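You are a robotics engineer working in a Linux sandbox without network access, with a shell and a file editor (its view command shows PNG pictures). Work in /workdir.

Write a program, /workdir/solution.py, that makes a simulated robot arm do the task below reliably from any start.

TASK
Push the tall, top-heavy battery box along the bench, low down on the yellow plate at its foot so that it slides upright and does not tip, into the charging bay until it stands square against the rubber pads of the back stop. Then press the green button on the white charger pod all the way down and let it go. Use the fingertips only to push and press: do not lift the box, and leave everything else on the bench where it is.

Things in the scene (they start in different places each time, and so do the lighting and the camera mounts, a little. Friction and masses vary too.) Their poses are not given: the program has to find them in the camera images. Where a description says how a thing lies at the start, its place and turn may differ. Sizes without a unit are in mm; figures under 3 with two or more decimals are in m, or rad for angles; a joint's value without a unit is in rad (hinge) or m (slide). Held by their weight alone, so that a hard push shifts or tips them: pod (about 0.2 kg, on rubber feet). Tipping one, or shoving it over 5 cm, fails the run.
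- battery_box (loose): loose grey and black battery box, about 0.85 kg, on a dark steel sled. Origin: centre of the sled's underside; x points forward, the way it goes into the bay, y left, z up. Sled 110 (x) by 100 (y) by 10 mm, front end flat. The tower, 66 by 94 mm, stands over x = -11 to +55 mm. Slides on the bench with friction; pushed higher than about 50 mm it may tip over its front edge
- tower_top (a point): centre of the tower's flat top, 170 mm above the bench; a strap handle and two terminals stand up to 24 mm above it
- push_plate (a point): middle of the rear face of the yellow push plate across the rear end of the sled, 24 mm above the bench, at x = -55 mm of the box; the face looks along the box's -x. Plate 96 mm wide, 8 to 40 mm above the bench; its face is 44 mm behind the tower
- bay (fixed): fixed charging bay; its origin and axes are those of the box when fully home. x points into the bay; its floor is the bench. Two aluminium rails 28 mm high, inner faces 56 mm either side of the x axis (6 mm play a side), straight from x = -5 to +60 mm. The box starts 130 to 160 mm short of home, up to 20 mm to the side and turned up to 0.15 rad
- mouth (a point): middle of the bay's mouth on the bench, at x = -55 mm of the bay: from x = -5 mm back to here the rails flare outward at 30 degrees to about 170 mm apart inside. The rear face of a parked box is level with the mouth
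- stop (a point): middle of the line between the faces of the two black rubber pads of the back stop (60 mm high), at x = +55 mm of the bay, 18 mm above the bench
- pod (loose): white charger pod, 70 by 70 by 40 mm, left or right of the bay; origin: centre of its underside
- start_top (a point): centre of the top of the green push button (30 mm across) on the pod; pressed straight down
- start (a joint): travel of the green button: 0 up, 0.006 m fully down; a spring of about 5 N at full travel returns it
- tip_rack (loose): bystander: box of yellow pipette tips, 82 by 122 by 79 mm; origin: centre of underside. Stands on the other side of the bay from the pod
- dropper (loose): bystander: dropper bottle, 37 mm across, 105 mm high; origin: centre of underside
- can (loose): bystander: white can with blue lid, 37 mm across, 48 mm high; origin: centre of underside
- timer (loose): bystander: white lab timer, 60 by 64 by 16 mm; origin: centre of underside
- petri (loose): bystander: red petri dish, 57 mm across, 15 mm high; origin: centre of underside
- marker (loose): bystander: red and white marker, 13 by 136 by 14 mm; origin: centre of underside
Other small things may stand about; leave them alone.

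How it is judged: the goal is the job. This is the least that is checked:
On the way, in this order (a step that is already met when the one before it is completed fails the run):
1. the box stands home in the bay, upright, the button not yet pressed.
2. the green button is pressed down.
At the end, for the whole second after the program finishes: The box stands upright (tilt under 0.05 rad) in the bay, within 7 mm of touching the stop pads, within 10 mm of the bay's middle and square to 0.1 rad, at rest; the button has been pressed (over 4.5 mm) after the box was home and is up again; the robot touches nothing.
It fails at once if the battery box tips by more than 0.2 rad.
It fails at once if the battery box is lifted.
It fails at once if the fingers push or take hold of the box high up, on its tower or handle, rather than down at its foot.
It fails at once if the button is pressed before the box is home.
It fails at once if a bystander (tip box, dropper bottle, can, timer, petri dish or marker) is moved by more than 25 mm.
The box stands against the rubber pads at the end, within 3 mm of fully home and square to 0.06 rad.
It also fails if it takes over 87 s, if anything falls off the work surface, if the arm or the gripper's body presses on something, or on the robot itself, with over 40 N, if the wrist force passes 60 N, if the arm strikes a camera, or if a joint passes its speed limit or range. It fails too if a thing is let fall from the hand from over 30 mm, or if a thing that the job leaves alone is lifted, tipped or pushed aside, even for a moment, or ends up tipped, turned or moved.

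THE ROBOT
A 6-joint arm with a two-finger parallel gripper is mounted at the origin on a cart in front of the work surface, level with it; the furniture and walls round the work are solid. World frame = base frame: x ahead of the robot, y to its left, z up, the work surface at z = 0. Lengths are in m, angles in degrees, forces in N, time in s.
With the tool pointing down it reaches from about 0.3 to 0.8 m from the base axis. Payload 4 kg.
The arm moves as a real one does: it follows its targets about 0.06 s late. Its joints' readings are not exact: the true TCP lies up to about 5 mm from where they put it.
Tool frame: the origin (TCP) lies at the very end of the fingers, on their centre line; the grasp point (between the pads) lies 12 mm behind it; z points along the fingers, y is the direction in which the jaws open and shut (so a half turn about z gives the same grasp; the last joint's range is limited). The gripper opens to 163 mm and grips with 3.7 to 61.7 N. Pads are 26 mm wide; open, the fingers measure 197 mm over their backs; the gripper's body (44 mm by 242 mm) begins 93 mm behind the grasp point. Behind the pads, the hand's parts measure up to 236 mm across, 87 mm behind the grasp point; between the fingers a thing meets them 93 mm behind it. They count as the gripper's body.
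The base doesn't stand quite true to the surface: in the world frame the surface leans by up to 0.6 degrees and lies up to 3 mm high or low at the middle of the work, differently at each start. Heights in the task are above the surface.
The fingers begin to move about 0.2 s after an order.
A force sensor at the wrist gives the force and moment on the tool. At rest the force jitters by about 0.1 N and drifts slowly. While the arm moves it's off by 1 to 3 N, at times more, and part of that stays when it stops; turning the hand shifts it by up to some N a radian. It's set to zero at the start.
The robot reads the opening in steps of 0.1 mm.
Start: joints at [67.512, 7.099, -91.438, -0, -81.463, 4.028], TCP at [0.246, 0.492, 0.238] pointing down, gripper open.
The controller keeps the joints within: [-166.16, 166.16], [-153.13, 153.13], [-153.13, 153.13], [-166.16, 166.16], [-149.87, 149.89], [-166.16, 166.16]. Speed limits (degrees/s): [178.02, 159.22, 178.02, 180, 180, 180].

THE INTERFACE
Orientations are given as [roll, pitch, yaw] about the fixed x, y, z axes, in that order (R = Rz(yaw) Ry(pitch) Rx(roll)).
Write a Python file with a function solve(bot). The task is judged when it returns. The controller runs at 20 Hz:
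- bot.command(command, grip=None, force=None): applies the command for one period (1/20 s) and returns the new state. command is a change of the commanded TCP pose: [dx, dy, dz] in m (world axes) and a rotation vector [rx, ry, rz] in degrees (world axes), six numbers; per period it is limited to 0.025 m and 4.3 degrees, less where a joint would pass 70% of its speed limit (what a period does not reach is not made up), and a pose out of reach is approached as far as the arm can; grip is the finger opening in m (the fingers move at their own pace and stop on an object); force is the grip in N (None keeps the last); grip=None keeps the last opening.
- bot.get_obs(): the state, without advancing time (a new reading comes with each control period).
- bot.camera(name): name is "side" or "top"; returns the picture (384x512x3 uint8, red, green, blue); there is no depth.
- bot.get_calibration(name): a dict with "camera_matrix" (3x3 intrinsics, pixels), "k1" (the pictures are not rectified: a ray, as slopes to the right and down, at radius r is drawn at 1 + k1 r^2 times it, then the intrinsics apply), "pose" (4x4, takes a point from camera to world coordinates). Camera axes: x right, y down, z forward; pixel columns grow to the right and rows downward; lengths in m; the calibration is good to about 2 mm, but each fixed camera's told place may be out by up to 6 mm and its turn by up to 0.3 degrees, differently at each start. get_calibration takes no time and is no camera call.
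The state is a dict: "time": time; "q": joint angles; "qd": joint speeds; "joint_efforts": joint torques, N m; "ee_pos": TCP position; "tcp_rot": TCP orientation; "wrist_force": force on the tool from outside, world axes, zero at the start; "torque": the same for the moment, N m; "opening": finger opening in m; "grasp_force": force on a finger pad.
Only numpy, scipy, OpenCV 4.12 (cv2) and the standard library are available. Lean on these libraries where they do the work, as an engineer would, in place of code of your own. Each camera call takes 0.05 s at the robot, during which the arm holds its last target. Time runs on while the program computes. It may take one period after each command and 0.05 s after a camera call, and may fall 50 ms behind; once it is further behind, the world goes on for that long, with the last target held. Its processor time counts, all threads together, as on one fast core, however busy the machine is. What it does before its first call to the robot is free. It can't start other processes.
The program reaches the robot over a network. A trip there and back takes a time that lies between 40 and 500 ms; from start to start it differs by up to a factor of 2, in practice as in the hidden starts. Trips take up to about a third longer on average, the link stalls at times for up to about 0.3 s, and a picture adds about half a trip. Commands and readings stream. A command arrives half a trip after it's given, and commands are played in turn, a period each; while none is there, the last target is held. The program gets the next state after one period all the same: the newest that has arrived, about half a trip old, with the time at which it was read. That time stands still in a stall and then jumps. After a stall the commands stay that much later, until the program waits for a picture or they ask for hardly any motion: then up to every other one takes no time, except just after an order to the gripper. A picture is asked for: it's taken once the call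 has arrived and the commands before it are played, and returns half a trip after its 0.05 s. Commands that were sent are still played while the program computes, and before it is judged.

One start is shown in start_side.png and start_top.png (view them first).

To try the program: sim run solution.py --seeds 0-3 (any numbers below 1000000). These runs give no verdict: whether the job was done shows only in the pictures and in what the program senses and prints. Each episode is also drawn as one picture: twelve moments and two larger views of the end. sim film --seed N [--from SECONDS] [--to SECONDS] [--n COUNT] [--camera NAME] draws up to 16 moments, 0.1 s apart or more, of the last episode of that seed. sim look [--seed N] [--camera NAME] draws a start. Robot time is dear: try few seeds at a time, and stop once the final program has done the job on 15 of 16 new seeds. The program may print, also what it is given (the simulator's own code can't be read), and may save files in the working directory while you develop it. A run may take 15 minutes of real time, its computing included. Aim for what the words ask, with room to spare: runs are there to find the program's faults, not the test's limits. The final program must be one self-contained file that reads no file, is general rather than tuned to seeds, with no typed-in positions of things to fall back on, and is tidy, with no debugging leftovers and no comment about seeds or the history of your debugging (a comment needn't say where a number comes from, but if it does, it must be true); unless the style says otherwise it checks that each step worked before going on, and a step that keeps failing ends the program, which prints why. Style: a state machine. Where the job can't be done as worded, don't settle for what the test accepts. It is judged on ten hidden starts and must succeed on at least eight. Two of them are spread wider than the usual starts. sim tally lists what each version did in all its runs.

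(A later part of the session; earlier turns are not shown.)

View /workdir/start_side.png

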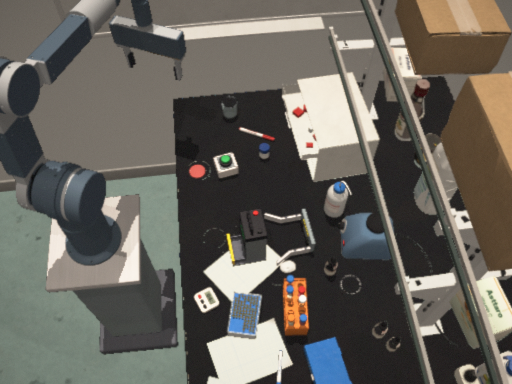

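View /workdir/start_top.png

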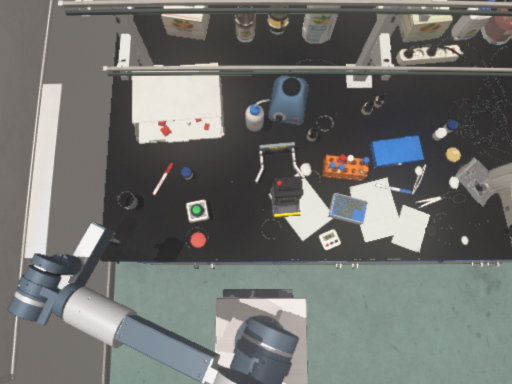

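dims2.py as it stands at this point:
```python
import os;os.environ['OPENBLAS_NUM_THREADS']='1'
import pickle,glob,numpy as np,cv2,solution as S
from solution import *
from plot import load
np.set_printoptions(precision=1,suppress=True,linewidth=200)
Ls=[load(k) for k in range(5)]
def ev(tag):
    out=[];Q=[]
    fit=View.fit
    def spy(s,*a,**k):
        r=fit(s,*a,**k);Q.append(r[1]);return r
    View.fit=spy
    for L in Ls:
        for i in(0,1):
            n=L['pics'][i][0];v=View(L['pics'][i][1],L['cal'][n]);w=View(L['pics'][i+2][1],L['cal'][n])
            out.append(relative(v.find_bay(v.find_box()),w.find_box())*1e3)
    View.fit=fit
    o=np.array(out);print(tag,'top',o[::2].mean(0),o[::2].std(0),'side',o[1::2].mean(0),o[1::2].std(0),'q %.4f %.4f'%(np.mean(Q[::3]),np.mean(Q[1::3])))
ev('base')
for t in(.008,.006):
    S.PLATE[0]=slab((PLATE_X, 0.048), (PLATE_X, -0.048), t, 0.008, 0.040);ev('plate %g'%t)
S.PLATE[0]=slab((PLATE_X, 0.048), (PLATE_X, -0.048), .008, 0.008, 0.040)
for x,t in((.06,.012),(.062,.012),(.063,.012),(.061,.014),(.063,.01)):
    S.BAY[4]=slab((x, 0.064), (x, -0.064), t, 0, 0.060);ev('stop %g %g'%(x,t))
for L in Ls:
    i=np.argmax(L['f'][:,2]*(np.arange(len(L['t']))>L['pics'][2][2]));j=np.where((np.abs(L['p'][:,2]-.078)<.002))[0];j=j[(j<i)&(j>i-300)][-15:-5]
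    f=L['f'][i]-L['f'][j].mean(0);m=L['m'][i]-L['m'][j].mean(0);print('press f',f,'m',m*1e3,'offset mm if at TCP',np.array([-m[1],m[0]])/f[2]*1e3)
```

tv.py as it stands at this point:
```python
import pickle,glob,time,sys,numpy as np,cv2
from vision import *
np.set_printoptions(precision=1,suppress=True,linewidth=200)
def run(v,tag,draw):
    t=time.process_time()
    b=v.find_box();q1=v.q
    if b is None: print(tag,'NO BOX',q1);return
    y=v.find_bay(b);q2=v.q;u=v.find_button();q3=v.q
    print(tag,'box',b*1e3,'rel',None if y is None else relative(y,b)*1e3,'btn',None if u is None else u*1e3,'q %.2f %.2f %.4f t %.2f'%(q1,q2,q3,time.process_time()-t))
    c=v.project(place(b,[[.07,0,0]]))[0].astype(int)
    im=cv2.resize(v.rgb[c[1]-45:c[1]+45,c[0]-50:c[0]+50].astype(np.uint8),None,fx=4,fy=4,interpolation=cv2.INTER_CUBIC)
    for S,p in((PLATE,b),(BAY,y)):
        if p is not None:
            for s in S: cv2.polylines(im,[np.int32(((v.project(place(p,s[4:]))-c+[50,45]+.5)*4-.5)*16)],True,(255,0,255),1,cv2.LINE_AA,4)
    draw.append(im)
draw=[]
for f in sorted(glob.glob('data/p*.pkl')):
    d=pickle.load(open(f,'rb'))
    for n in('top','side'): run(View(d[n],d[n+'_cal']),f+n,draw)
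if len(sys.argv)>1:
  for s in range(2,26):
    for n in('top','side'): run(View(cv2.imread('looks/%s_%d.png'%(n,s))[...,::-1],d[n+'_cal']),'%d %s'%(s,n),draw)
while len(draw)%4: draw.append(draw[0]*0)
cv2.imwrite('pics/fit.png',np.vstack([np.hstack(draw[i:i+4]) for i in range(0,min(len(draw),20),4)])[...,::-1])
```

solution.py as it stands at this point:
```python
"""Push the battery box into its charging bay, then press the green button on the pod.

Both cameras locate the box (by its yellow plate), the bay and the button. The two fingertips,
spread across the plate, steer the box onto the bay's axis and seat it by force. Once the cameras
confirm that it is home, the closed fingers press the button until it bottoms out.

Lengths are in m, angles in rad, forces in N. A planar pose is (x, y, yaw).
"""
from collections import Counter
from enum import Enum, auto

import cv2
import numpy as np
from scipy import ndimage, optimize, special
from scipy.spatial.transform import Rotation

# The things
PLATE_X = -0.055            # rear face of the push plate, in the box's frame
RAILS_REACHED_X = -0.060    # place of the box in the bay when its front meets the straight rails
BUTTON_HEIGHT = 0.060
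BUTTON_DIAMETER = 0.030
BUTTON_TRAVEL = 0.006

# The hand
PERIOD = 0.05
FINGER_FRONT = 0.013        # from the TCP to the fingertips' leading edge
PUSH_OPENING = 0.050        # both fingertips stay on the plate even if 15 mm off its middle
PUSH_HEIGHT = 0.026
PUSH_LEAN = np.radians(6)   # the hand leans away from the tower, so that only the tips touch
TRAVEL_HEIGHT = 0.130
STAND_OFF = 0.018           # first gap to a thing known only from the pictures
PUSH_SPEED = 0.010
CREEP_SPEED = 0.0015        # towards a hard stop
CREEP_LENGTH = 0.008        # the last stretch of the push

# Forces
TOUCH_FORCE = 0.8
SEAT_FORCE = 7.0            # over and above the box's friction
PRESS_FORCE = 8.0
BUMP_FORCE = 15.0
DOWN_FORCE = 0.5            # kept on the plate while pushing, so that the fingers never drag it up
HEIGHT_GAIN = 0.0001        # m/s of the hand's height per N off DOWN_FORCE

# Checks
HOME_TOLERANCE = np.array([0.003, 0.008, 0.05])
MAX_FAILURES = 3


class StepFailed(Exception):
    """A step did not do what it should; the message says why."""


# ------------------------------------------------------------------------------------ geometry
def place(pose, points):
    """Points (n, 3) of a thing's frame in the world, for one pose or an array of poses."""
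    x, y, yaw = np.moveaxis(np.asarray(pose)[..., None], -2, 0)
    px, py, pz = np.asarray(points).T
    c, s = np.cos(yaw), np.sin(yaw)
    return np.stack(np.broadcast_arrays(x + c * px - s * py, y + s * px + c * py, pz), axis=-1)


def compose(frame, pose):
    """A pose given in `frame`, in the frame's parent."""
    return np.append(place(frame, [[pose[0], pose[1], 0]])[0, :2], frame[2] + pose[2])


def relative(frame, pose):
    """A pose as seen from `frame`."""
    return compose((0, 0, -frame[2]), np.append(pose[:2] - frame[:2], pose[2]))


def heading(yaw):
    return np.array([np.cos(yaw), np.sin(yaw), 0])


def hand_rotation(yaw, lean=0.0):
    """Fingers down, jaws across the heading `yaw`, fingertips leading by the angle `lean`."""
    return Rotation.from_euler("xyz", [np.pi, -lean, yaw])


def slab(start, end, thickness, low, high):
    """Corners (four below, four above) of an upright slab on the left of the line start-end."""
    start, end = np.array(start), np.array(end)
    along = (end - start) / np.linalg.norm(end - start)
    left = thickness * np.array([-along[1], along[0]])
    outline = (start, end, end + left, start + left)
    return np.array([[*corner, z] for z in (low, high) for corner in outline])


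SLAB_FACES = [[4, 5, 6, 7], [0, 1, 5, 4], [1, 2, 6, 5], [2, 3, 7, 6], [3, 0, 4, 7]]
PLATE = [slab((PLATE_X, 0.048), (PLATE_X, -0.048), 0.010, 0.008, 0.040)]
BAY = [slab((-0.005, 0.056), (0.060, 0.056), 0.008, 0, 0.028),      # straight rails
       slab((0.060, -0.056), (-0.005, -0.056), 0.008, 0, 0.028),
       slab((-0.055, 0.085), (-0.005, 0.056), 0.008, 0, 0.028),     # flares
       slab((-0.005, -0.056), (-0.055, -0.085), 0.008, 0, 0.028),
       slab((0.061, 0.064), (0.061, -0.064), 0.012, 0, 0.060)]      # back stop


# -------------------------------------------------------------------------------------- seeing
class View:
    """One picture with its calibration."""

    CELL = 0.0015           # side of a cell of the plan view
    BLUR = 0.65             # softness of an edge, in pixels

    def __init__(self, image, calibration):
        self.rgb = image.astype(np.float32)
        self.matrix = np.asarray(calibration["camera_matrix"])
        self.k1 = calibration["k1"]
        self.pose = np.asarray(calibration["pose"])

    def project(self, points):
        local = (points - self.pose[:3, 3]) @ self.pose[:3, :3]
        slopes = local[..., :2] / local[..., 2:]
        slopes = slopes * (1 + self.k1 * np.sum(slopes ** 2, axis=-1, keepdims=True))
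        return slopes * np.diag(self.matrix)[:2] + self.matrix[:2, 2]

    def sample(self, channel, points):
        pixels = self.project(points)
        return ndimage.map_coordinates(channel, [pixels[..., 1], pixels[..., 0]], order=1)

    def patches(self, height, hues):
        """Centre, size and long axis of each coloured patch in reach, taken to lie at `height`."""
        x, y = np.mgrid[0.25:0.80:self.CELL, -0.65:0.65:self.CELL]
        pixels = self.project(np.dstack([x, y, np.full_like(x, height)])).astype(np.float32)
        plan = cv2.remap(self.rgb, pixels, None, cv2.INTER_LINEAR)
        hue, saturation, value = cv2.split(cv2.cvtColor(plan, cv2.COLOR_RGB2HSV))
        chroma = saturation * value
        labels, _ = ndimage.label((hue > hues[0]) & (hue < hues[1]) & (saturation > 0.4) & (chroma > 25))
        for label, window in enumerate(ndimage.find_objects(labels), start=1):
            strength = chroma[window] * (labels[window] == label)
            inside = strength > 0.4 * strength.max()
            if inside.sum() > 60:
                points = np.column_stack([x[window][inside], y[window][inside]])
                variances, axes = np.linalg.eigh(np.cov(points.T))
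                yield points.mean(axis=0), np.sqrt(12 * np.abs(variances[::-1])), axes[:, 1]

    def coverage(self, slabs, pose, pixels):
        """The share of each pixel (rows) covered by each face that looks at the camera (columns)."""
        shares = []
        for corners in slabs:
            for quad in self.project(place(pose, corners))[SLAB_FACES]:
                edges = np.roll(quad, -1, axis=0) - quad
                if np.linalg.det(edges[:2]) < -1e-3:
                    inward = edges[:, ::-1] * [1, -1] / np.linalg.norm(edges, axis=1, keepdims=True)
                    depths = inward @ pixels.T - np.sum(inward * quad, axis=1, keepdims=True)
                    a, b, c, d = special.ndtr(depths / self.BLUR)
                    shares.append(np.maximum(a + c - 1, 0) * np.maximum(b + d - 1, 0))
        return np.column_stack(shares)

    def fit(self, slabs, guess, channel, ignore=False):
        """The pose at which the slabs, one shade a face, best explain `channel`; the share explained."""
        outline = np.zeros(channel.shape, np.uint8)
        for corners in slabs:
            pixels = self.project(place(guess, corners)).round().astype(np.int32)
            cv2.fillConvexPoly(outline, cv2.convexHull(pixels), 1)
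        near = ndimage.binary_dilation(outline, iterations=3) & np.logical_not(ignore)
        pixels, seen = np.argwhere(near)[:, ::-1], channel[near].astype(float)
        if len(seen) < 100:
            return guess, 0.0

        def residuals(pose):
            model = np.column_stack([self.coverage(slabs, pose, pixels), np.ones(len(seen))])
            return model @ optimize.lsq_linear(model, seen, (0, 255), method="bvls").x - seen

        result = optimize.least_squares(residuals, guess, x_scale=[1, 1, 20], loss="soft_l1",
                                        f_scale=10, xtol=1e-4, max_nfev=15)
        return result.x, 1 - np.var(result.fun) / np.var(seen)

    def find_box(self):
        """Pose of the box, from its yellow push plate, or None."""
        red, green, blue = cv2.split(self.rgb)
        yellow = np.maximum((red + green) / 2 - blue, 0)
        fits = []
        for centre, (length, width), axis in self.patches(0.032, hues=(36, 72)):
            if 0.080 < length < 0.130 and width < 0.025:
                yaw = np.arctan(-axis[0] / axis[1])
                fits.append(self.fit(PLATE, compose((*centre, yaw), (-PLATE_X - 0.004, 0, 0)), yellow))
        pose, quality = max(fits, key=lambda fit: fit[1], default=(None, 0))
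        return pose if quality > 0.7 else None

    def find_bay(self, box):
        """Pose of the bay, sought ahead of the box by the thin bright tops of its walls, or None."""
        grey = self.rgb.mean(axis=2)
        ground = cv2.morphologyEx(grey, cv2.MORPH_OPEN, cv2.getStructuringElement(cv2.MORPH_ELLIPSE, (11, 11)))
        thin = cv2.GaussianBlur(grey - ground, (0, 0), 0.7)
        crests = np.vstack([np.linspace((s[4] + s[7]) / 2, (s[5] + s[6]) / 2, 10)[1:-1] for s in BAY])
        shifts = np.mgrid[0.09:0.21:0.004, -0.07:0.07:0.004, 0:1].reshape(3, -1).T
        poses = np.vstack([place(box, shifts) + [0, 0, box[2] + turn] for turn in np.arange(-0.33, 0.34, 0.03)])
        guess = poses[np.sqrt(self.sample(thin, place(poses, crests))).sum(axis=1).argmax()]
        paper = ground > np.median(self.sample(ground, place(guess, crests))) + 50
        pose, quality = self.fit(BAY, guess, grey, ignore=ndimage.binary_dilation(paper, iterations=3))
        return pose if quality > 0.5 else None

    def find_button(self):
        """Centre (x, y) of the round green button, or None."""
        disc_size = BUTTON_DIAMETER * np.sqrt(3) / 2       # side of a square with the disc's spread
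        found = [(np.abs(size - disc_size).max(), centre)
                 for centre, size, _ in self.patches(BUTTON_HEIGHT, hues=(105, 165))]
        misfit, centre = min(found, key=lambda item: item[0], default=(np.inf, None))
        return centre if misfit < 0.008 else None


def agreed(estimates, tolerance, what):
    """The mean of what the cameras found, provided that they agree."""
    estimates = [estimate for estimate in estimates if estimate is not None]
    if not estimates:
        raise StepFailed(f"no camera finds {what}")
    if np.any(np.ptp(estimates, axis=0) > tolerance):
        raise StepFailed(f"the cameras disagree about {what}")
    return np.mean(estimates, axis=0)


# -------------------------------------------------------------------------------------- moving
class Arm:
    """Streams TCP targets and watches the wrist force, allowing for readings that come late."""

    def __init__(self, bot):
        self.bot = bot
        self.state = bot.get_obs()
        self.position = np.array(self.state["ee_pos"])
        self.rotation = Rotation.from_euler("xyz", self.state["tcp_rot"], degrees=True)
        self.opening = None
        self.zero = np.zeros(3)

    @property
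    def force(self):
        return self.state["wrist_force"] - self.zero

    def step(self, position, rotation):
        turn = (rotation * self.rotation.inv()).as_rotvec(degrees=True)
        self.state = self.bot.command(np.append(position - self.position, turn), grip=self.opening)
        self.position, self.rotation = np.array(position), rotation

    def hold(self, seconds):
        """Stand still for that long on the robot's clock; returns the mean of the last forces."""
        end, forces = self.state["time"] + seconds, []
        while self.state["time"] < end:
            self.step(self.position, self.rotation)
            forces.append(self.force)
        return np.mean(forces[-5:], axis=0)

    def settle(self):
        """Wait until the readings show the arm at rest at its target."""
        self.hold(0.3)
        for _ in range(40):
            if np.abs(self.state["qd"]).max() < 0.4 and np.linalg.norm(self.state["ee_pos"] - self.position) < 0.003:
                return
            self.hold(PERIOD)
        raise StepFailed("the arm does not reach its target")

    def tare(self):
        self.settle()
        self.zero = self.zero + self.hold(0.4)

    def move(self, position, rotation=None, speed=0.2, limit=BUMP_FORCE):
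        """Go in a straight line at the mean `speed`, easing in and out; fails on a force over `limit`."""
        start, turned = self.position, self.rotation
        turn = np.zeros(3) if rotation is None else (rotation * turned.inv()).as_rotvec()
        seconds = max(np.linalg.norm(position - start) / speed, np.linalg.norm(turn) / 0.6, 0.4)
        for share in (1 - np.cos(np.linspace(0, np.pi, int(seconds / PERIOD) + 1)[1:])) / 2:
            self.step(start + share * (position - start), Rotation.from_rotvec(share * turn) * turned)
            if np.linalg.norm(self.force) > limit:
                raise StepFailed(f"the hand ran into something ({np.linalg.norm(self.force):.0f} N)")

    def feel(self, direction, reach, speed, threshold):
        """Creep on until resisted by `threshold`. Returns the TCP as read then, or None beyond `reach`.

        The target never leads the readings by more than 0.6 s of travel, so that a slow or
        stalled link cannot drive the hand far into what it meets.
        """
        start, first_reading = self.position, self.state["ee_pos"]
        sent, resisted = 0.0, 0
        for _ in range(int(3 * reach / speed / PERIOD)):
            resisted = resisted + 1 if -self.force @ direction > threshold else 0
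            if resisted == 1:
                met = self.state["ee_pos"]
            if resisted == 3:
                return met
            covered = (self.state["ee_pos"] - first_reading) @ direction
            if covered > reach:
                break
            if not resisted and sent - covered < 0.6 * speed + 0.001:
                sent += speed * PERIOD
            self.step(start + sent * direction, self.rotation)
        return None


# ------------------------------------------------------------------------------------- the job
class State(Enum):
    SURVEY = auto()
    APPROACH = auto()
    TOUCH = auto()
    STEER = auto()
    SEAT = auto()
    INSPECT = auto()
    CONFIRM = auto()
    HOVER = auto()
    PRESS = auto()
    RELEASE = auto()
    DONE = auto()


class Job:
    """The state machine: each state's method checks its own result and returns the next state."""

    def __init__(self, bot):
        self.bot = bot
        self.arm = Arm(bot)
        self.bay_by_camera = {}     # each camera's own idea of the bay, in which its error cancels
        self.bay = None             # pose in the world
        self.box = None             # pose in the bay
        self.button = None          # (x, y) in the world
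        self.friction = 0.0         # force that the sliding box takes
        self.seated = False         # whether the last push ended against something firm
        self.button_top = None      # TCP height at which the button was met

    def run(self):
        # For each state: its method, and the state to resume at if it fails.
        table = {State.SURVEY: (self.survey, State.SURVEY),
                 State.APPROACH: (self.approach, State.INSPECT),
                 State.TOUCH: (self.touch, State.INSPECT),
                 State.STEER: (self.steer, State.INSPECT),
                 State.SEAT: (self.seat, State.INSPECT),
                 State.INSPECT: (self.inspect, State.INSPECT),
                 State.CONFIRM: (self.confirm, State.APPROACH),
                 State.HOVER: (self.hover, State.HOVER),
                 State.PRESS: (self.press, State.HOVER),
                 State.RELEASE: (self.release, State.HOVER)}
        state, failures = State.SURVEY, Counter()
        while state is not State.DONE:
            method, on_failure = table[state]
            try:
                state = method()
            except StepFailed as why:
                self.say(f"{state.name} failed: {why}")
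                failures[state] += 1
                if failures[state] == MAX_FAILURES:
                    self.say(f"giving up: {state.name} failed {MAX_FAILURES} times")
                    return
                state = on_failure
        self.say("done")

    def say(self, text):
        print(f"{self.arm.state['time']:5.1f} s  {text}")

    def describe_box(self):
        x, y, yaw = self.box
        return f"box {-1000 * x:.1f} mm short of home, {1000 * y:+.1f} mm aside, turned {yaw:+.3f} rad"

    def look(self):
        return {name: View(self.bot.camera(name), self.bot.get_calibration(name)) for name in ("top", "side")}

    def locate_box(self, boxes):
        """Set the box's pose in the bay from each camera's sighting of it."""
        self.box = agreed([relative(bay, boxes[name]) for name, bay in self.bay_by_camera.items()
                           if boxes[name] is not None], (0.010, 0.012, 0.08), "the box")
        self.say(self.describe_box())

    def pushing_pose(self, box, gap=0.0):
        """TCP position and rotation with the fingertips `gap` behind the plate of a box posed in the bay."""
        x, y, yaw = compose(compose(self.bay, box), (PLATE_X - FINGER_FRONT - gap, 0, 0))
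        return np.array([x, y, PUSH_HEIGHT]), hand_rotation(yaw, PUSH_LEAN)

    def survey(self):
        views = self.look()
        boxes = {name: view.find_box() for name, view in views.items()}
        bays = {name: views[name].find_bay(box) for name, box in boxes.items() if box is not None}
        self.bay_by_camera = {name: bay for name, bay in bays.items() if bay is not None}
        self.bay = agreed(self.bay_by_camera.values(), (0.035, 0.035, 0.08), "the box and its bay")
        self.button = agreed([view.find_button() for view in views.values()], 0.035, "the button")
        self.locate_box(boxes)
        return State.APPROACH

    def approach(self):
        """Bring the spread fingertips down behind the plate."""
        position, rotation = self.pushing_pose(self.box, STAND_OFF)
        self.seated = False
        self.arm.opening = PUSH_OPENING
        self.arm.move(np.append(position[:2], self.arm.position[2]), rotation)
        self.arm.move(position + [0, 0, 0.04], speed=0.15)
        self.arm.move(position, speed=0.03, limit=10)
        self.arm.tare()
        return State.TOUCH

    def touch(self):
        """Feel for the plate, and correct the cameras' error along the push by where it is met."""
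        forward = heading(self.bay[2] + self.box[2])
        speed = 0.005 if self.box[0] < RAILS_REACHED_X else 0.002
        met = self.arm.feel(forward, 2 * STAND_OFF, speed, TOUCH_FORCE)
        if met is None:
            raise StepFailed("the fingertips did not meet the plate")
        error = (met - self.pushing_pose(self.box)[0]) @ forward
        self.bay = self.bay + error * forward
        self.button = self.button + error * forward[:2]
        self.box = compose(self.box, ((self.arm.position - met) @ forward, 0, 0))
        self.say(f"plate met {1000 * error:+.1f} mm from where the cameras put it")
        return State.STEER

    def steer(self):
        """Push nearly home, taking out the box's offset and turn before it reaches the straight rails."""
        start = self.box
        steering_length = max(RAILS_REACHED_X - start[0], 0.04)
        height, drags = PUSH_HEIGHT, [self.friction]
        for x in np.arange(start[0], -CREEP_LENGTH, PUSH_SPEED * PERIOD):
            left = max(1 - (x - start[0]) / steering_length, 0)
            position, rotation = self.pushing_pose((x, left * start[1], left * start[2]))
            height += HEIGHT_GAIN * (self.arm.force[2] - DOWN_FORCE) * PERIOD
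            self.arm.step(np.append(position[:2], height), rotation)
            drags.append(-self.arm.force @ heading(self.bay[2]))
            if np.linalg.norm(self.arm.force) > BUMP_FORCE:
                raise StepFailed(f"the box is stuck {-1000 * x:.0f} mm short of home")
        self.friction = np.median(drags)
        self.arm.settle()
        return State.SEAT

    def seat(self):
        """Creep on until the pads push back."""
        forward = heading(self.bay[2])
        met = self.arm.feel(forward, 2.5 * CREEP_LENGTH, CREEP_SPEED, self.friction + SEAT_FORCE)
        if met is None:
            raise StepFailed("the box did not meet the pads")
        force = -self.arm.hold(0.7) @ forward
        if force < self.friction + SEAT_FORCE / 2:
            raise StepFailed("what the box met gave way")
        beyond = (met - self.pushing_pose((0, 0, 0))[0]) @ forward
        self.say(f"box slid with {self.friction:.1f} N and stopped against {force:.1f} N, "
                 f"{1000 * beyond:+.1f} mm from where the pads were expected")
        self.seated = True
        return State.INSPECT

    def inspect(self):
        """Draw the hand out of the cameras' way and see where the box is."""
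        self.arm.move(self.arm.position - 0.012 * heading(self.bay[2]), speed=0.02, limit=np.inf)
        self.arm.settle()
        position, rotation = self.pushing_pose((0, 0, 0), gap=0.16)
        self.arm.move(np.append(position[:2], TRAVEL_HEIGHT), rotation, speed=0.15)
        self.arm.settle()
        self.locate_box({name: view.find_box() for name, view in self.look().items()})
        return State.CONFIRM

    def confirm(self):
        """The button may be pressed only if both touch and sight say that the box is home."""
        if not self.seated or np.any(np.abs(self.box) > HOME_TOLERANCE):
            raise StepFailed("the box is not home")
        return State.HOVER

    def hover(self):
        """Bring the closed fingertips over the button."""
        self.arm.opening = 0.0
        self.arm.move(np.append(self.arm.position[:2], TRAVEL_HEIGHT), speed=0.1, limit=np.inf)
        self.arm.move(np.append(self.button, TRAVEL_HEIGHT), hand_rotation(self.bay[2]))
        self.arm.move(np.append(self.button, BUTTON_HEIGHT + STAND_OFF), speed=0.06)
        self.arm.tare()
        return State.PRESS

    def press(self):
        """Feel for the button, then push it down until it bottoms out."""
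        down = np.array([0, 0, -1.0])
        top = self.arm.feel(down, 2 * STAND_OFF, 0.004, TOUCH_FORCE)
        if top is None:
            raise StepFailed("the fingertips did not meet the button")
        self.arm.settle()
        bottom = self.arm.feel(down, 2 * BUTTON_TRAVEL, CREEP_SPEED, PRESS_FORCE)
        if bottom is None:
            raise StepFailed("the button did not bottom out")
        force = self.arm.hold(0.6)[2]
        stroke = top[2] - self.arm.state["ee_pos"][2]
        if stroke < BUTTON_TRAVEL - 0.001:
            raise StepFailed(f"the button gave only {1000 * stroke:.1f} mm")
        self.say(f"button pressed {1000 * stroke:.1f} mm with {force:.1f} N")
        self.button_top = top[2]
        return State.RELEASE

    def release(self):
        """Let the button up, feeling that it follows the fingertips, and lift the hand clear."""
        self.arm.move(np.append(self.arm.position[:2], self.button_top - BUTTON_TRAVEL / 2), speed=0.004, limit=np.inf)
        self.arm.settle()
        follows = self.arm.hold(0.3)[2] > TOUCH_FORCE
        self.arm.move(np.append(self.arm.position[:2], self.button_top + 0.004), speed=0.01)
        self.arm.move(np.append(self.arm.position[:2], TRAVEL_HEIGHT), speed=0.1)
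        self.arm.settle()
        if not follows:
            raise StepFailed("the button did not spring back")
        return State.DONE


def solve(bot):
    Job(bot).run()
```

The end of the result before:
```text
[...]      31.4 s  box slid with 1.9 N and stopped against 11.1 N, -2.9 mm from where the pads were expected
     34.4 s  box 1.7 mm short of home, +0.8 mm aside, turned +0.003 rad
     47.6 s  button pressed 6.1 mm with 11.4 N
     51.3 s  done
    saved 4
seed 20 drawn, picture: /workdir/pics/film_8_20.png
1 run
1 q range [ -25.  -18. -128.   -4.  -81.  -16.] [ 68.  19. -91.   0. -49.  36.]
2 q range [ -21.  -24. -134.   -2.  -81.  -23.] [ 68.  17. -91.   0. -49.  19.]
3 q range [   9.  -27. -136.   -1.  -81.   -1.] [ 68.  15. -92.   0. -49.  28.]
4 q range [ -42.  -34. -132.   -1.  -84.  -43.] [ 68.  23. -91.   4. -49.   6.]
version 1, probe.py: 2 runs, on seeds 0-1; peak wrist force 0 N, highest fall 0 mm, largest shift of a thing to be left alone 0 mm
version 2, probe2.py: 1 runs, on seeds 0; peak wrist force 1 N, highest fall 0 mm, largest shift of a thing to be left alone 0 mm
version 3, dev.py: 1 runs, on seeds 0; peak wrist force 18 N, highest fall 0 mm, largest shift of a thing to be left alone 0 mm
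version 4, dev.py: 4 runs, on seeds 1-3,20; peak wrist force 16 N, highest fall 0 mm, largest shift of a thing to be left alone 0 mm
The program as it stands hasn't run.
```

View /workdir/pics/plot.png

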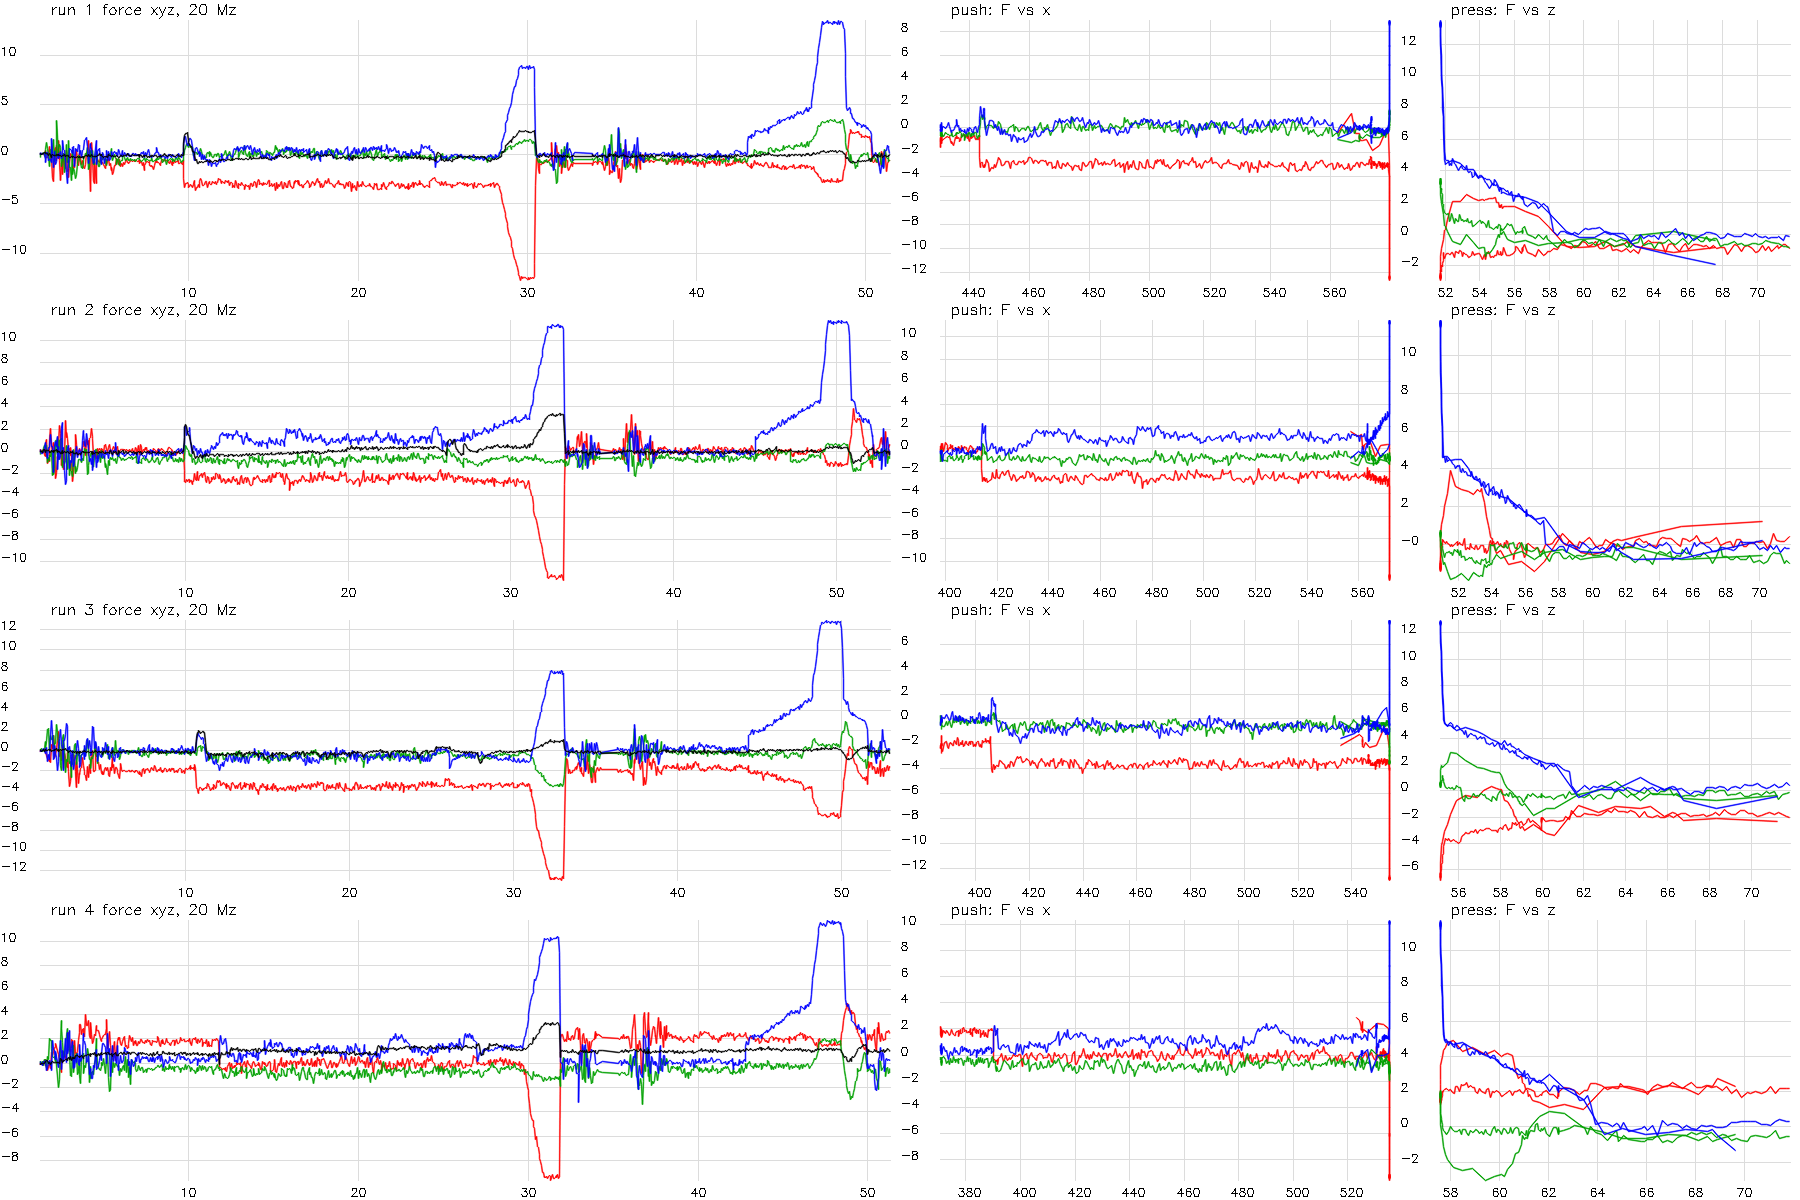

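```bash
cd /workdir; python3 - <<'E'
s=open('solution.py').read()
def rep(a,b):
    global s
    assert s.count(a)==1,a
    s=s.replace(a,b)
rep("(PLATE_X, -0.048), 0.010,","(PLATE_X, -0.048), 0.008,")
rep("DOWN_FORCE = 0.5 ","DOWN_FORCE = 0.8 ")
rep("HEIGHT_GAIN = 0.0001 ","HEIGHT_GAIN = 0.0002 ")
rep("""            self.arm.step(np.append(position[:2], height), rotation)
            drags.append(-self.arm.force @ heading(self.bay[2]))
            if np.linalg.norm(self.arm.force) > BUMP_FORCE:
                raise StepFailed(f"the box is stuck {-1000 * x:.0f} mm short of home")
""","""            height = np.clip(height, PUSH_HEIGHT - 0.005, PUSH_HEIGHT + 0.003)
            self.arm.step(np.append(position[:2], height), rotation)
            self.arm.guard(BUMP_FORCE)
            drags.append(-self.arm.force @ heading(self.bay[2]))
""")
rep("""            if np.linalg.norm(self.force) > limit:
                raise StepFailed(f"the hand ran into something ({np.linalg.norm(self.force):.0f} N)")
""","""            self.guard(limit)

    def guard(self, limit):
        \"\"\"On a force over `limit`, go back to where it was felt, yield to it a little, and fail.\"\"\"
        force = np.linalg.norm(self.force)
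        if force > limit:
            clear = self.state["ee_pos"] + 0.003 * self.force / force
            self.move(clear, limit=np.inf)
            raise StepFailed(f"the hand ran into something ({force:.0f} N)")
""")
open('solution.py','w').write(s)
E
cat > scan.py <<'E'
import os;os.environ['OPENBLAS_NUM_THREADS']='1'
import pickle,numpy as np,cv2
from solution import *
from multiprocessing import Pool
cv2.setNumThreads(1)
np.set_printoptions(precision=0,suppress=True,linewidth=200)
d=pickle.load(open('data/p01.pkl','rb'))
fit=View.fit
def spy(s,*a,**k):
    r=fit(s,*a,**k);s.q.append(round(float(r[1]),2));return r
View.fit=spy
def one(s):
    out=[]
    for n in('top','side'):
        v=View(cv2.imread('looks/%s_%d.png'%(n,s))[...,::-1],d[n+'_cal']);v.q=[]
        b=v.find_box();y=None if b is None else v.find_bay(b);u=v.find_button()
        ms=sorted(round(1e3*np.abs(sz-.026).max(),1) for c,sz,_ in v.patches(BUTTON_HEIGHT,hues=(105,165)))
        if y is None or u is None: out.append((n,'MISS',b,y,u,v.q,ms));continue
        out.append((b*1e3,relative(y,b)*1e3,relative(y,np.r_[u,0])[:2]*1e3,v.q,[float(m) for m in ms[:2]]))
    return s,out
with Pool(4) as p:
    for s,o in p.imap(one,range(2,106)):
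        bad=any(isinstance(a[0],str) for a in o) or np.any(np.abs(o[0][1]-o[1][1])>[10,9,45]) or np.abs(o[0][2]-o[1][2]).max()>25 or min(o[0][3]+o[1][3])<.78 or max(o[0][4][0],o[1][4][0])>3
        if bad: print('!!',s,*o[0],'|',*o[1])
        else: print(s,*o[0],o[1][3:])
E
python3 scan.py
```

```text
2 [ 496.   33. -290.] [-136.    9. -135.] [-131. -293.] [0.99, 0.93] [1.3] ([0.98, 0.87], [0.8])
3 [470.  36. -73.] [-152.   -2. -102.] [-179. -256.] [0.99, 0.95] [1.1] ([0.98, 0.88], [1.1])
4 [ 485.   -8. -217.] [-139.   -5.  -96.] [-226.  259.] [1.0, 0.95] [1.0] ([0.98, 0.92], [0.8])
5 [ 467.  -72. -203.] [-149.   -2. -130.] [-167. -335.] [0.97, 0.91] [0.3] ([0.98, 0.9], [1.2])
6 [ 466.   80. -141.] [-125.    6.  -53.] [-191. -276.] [0.99, 0.95] [0.8] ([0.98, 0.88], [1.6])
7 [483.   3. -17.] [-151.   14.   99.] [-200.  225.] [1.0, 0.95] [1.8] ([0.97, 0.85], [1.7])
8 [484. -11. 143.] [-128.   -3.  -39.] [-227. -336.] [0.98, 0.94] [0.9] ([0.98, 0.93], [0.3])
9 [467. -63. -39.] [-149.   18.  -57.] [-147.  324.] [0.96, 0.93] [0.8] ([0.97, 0.87], [0.8])
10 [489. -94.  61.] [-137.  -12.  112.] [-244.  305.] [0.98, 0.92] [0.5] ([0.95, 0.93], [1.1])
11 [ 427.   41. -334.] [-152.   18. -115.] [-196.  265.] [0.96, 0.94] [1.1] ([0.94, 0.85], [0.3])
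12 [ 434.  168. -281.] [-142.  -10. -117.] [-178.  225.] [0.99, 0.94] [0.7] ([0.97, 0.85], [2.1])
13 [ 460.   72. -246.] [-156.   19. -152.] [-202.  248.] [0.99, 0.95] [0.6] ([0.98, 0.88], [1.2])
14 [442.  -0. 193.] [-137.    1.   65.] [-149.  338.] [0.99, 0.95] [1.2] ([0.97, 0.94], [2.5])
15 [ 459.  -68. -289.] [-140.  -12.  -43.] [-236.  233.] [0.99, 0.95] [0.4] ([0.98, 0.89], [0.8])
16 [467. -66.   6.] [-134.  -17.  111.] [-221.  293.] [0.97, 0.93] [0.6] ([0.96, 0.92], [0.9])
17 [473. -14. -17.] [-153.   -4.   36.] [-203.  311.] [1.0, 0.95] [0.7] ([0.97, 0.88], [1.4])
18 [ 486.   87. -213.] [-123.    3.   17.] [-211.  220.] [0.99, 0.93] [0.4] ([0.98, 0.89], [0.6])
19 [ 484.   92. -177.] [-142.   10.    6.] [-222.  215.] [0.99, 0.93] [0.7] ([0.98, 0.92], [2.0])
!! 20 [ 438. -117.  160.] [-143.  -15.  154.] [-186. -298.] [0.97, 0.89] [3.8] | [ 437. -172.  194.] [-141.  -13.  154.] [-186. -290.] [0.96, 0.89] [1.9]
21 [ 470.   95. -308.] [-134.   19. -122.] [-122. -336.] [0.99, 0.93] [0.6] ([0.98, 0.9], [1.6])
22 [463.  69. 116.] [-139.   18.  102.] [-174.  336.] [0.99, 0.93] [0.4] ([0.98, 0.87], [0.4])
23 [ 483.    7. -196.] [-134.   14.  -84.] [-215.  241.] [0.99, 0.91] [0.6] ([0.98, 0.92], [0.8])
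24 [ 484.  -39. -143.] [-141.    3. -129.] [-164. -296.] [0.99, 0.95] [1.6] ([0.97, 0.87], [1.6])
!! 25 [491. -66.  96.] [-154.   -7.   83.] [-166. -236.] [0.96, 0.59] [1.7] | [506. -92.  60.] [-156.  -10.   87.] [-167. -237.] [0.95, 0.89] [0.5]
26 [491. -20. -72.] [-129.    3.  -95.] [-148.  325.] [0.98, 0.94] [0.5] ([0.96, 0.84], [0.4])
27 [ 506.   48. -202.] [-125.   11.  -92.] [-217.  307.] [0.99, 0.92] [0.7] ([0.98, 0.89], [1.0])
28 [475.  38.   9.] [-154.   -5.  137.] [-236.  216.] [0.99, 0.94] [0.6] ([0.97, 0.9], [1.2])
29 [ 458.   -8. -166.] [-150.  -18.  -35.] [-210.  263.] [0.99, 0.94] [0.8] ([0.99, 0.93], [0.7])
30 [ 474.  -26. -111.] [-130.   15. -113.] [-167. -281.] [0.98, 0.94] [0.2] ([0.97, 0.93], [1.9])
31 [460. -93. -46.] [-132.  -16.  -81.] [-174.  333.] [0.97, 0.92] [0.7] ([0.97, 0.94], [0.9])
32 [482.  17.  21.] [-135.   19.   49.] [-145. -307.] [0.99, 0.95] [1.4] ([0.97, 0.93], [1.2])
33 [ 429.  -63. -188.] [-137.   -3.   17.] [-218.  263.] [0.98, 0.95] [1.8] ([0.98, 0.93], [2.7])
34 [471.  -8. 193.] [-143.   12.  124.] [-177. -339.] [0.99, 0.95] [0.6] ([0.98, 0.94], [0.1])
35 [475. -98. 311.] [-153.  -18.  128.] [-209. -262.] [0.98, 0.95] [1.5] ([0.99, 0.91], [0.8])
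36 [467. -58.  19.] [-133.    2.  118.] [-189.  285.] [0.98, 0.94] [0.8] ([0.98, 0.88], [1.0])
37 [484.   8. -51.] [-145.   -2. -122.] [-226. -304.] [0.99, 0.94] [1.1] ([0.98, 0.91], [1.1])
38 [ 443. -128.  -54.] [-129.  -17.   -1.] [-166.  333.] [0.98, 0.96] [0.8] ([0.98, 0.95], [1.2])
39 [ 466.  -56. -160.] [-138.   13.  -81.] [-172. -320.] [0.99, 0.94] [0.9] ([0.98, 0.93], [1.1])
40 [ 447.  -38. -369.] [-136.   18.  -49.] [-128. -359.] [0.99, 0.94] [0.5] ([0.98, 0.88], [0.3])
41 [444. 110. 133.] [-129.   -6.   24.] [-167.  289.] [0.99, 0.92] [0.6] ([0.98, 0.92], [1.4])
42 [450. -57.  86.] [-151.   20.   98.] [-208. -268.] [0.97, 0.93] [0.7] ([0.98, 0.93], [1.9])
43 [487. -60.  74.] [-138.   -9.  -61.] [-230. -217.] [0.97, 0.94] [0.5] ([0.97, 0.92], [1.5])
44 [461. -73. 148.] [-151.   17.  -35.] [-199. -225.] [0.97, 0.93] [0.9] ([0.93, 0.88], [2.9])
45 [442.  60. 150.] [-140.   11.   24.] [-149.  313.] [0.93, 0.94] [0.8] ([0.91, 0.92], [1.0])
!! 46 [ 504. -116.  126.] [-129.  -14.   76.] [-203. -246.] [0.98, 0.76] [0.1] | [ 496. -121.  152.] [-131.  -13.   87.] [-206. -244.] [0.98, 0.94] [0.6]
47 [ 499.  -64. -116.] [-130.   -5.  115.] [-229.  222.] [0.98, 0.95] [1.1] ([0.96, 0.91], [1.7])
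48 [468.  36. 118.] [-133.   14.   16.] [-199. -293.] [0.96, 0.93] [0.4] ([0.93, 0.93], [2.0])
49 [ 462. -121.  144.] [-135.  -17.  151.] [-159.  277.] [0.98, 0.93] [0.5] ([0.98, 0.91], [1.2])
50 [484. -18. 172.] [-147.    6.   19.] [-146.  275.] [0.97, 0.94] [0.9] ([0.98, 0.93], [0.8])
51 [527. -43.  29.] [-133.   -9.   88.] [-235.  291.] [0.98, 0.94] [0.8] ([0.94, 0.84], [0.6])
!! 52 [ 493.   91. -307.] [-137.   18. -147.] [-249.  250.] [0.99, 0.93] [1.4] | [ 504.   53. -359.] [-142.   18. -142.] [-255.  247.] [0.98, 0.93] [3.6]
53 [431. -79.  79.] [-152.    8.   64.] [-213. -287.] [0.97, 0.94] [0.8] ([0.98, 0.93], [1.5])
54 [465. -55. -51.] [-149.   -0. -102.] [-136.  303.] [0.96, 0.94] [0.6] ([0.98, 0.88], [0.5])
55 [505.  48. 133.] [-140.   10.  135.] [-177. -367.] [0.99, 0.93] [1.4] ([0.97, 0.9], [0.5])
56 [494. -31. 128.] [-137.   -9.  -26.] [-197. -229.] [0.95, 0.92] [0.9] ([0.93, 0.93], [2.2])
57 [ 420. -112.  -69.] [-142.  -11.   80.] [-153. -294.] [0.98, 0.85] [0.4] ([0.96, 0.93], [1.1])
58 [ 466.  131. -251.] [-130.  -15. -109.] [-119. -358.] [0.99, 0.95] [1.4] ([0.98, 0.95], [3.0])
59 [465. -52. 198.] [-147.  -12.  155.] [-214.  253.] [0.98, 0.94] [0.3] ([0.97, 0.89], [1.1])
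60 [462. -21. 309.] [-133.    3.  144.] [-111.  373.] [0.95, 0.95] [0.4] ([0.95, 0.9], [0.3])
61 [488.  54. 195.] [-144.   19.  136.] [-168.  281.] [0.99, 0.95] [0.7] ([0.98, 0.84], [0.8])
62 [481.  17. -27.] [-135.   17.  114.] [-189.  239.] [0.99, 0.95] [1.3] ([0.94, 0.87], [1.1, 20.1])
63 [459.  -8. -86.] [-146.  -12.  -62.] [-197. -353.] [0.98, 0.93] [2.4] ([0.97, 0.89], [1.7])
64 [ 429.  -66. -130.] [-130.  -15.   40.] [-233.  258.] [0.98, 0.95] [0.7] ([0.97, 0.91], [1.3])
65 [ 451.  102. -210.] [-127.    4. -139.] [-116. -312.] [0.99, 0.94] [1.4] ([0.96, 0.89], [2.1])
66 [455. -36.  15.] [-139.   14.  -21.] [-228. -301.] [0.99, 0.93] [3.0] ([0.96, 0.9], [0.5])
67 [ 440. -134. -141.] [-136.    0.  -34.] [-148. -256.] [0.98, 0.94] [0.9] ([0.96, 0.89], [1.4])
68 [448. -40.  15.] [-124.    9.   19.] [-178. -325.] [0.95, 0.89] [0.9] ([0.97, 0.92], [2.2])
69 [474.  70.  71.] [-139.   13.  -13.] [-177.  309.] [0.98, 0.93] [0.4] ([0.98, 0.91], [0.3])
70 [454. -89. 125.] [-132.    0. -141.] [-251. -288.] [0.97, 0.92] [0.7] ([0.97, 0.94], [1.3])
!! 71 top MISS [ 0.  0. -0.] [ 1.  0. -0.] None [0.98, 0.92] [np.float64(9.3)] | [482.  -9. -21.] [-149.  -18.  -91.] [-198. -283.] [0.97, 0.9] [1.0]
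72 [ 479.  -26. -217.] [-133.   -6. -131.] [-150. -264.] [0.99, 0.93] [0.9] ([0.98, 0.95], [2.2])
73 [459.  38. 144.] [-146.  -19.  -94.] [-231. -226.] [0.99, 0.93] [1.3] ([0.97, 0.91], [1.4])
74 [459.  66.  84.] [-140.    1.   72.] [-153.  311.] [0.99, 0.95] [1.9] ([0.97, 0.94], [2.4])
75 [473. -37. 269.] [-124.   11.  148.] [-204. -245.] [0.96, 0.92] [0.8] ([0.98, 0.89], [0.8])
76 [492.  19. 210.] [-156.   -8.  147.] [-188.  248.] [0.98, 0.94] [1.3] ([0.96, 0.94], [2.9])
77 [ 510.  -41. -206.] [-143.   -4. -120.] [-214.  277.] [0.98, 0.91] [1.1] ([0.97, 0.91], [1.9])
78 [451.  12.  64.] [-145.    3.  -45.] [-217. -316.] [0.99, 0.95] [0.6] ([0.98, 0.91], [1.2])
79 [ 445.   55. -266.] [-153.  -14.  -38.] [-166. -292.] [0.98, 0.94] [2.1] ([0.98, 0.89], [1.6])
80 [452. -15. 147.] [-139.  -10.   82.] [-164.  347.] [0.98, 0.95] [0.5] ([0.98, 0.92], [1.4])
81 [ 468.   -3. -135.] [-138.    0. -118.] [-171.  316.] [0.99, 0.92] [0.3] ([0.98, 0.94], [1.8])
82 [461. -21. 106.] [-141.   17.  -52.] [-248. -301.] [0.97, 0.94] [0.9] ([0.98, 0.9], [0.4])
83 [ 501.  -54. -119.] [-149.   -8.  -26.] [-154. -260.] [0.99, 0.96] [0.9] ([0.99, 0.94], [1.5])
84 [449. -77.  88.] [-150.   12.  -58.] [-159.  285.] [0.98, 0.95] [1.3] ([0.97, 0.93], [1.6])
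85 [478.  35.  36.] [-129.   12.   51.] [-180. -285.] [0.98, 0.94] [1.1] ([0.97, 0.88], [0.9])
!! 86 [ 480.   83. -207.] [-145.   12. -109.] [-206.  316.] [0.99, 0.94] [1.6] | [ 459.   60. -184.] [-150.   15. -115.] [-210.  317.] [0.98, 0.94] [7.3]
87 [480.  42. -28.] [-142.  -14.    2.] [-173.  249.] [0.97, 0.93] [0.9] ([0.91, 0.94], [2.6])
!! 88 [ 478. -102.   -4.] [-135.  -13.  -48.] [-162.  268.] [0.97, 0.75] [0.6] | [ 507. -142.   31.] [-138.  -11.  -58.] [-164.  270.] [0.98, 0.9] [1.2]
89 [ 456.   40. -107.] [-138.   16.   46.] [-235.  208.] [0.99, 0.94] [1.2] ([0.98, 0.9], [1.1])
90 [498.  12.  30.] [-136.  -15.  101.] [-172. -323.] [0.97, 0.92] [2.4] ([0.96, 0.86], [1.0])
91 [490.  15.  -4.] [-134.   14.  114.] [-135. -362.] [1.0, 0.95] [1.1] ([0.95, 0.93], [1.6])
92 [ 473.    4. -204.] [-152.   14. -146.] [-197.  312.] [0.99, 0.94] [1.0] ([0.98, 0.89], [0.8])
93 [ 477. -111. -115.] [-132.  -14.  -18.] [-206. -299.] [0.97, 0.79] [0.7] ([0.96, 0.91], [0.4])
94 [456.  85. -96.] [-144.   -9.  115.] [ -96. -359.] [0.96, 0.92] [1.4] ([0.93, 0.87], [1.1])
95 [485. -42.  65.] [-146.   -0.   86.] [-181. -354.] [0.98, 0.96] [0.9] ([0.98, 0.93], [0.6])
96 [469.  99.  36.] [-137.    7.  124.] [-204. -322.] [0.96, 0.93] [0.5] ([0.96, 0.88], [1.2])
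97 [433. -50.  27.] [-150.   10. -138.] [-132.  337.] [0.94, 0.92] [0.9] ([0.91, 0.9], [1.5])
98 [ 456.   -4. -189.] [-150.   -5. -133.] [-225.  226.] [0.99, 0.93] [0.3] ([0.98, 0.87], [0.7])
99 [443.  95. 218.] [-135.    2.   15.] [-243. -262.] [0.99, 0.93] [0.4] ([0.98, 0.9], [0.5])
100 [496. -40.  16.] [-124.    5.  128.] [-131. -335.] [0.99, 0.93] [1.0] ([0.96, 0.93], [1.2])
101 [470. -78.  35.] [-142.   19.  -30.] [-209. -277.] [0.97, 0.93] [0.4] ([0.95, 0.94], [1.6])
102 [459.  15. -36.] [-135.    0.   33.] [-165.  260.] [0.98, 0.94] [0.4] ([0.97, 0.84], [0.6])
103 [445. -28. 173.] [-128.  -15.   53.] [-114.  340.] [0.97, 0.94] [0.5] ([0.98, 0.93], [1.4])
104 [ 476.   16. -279.] [-147.   11.  -27.] [-141. -341.] [0.99, 0.95] [1.2] ([0.98, 0.93], [1.4])
105 [463. -52.  37.] [-143.  -12.   14.] [-179.  226.] [0.99, 0.94] [0.6] ([0.97, 0.89], [0.6])
```

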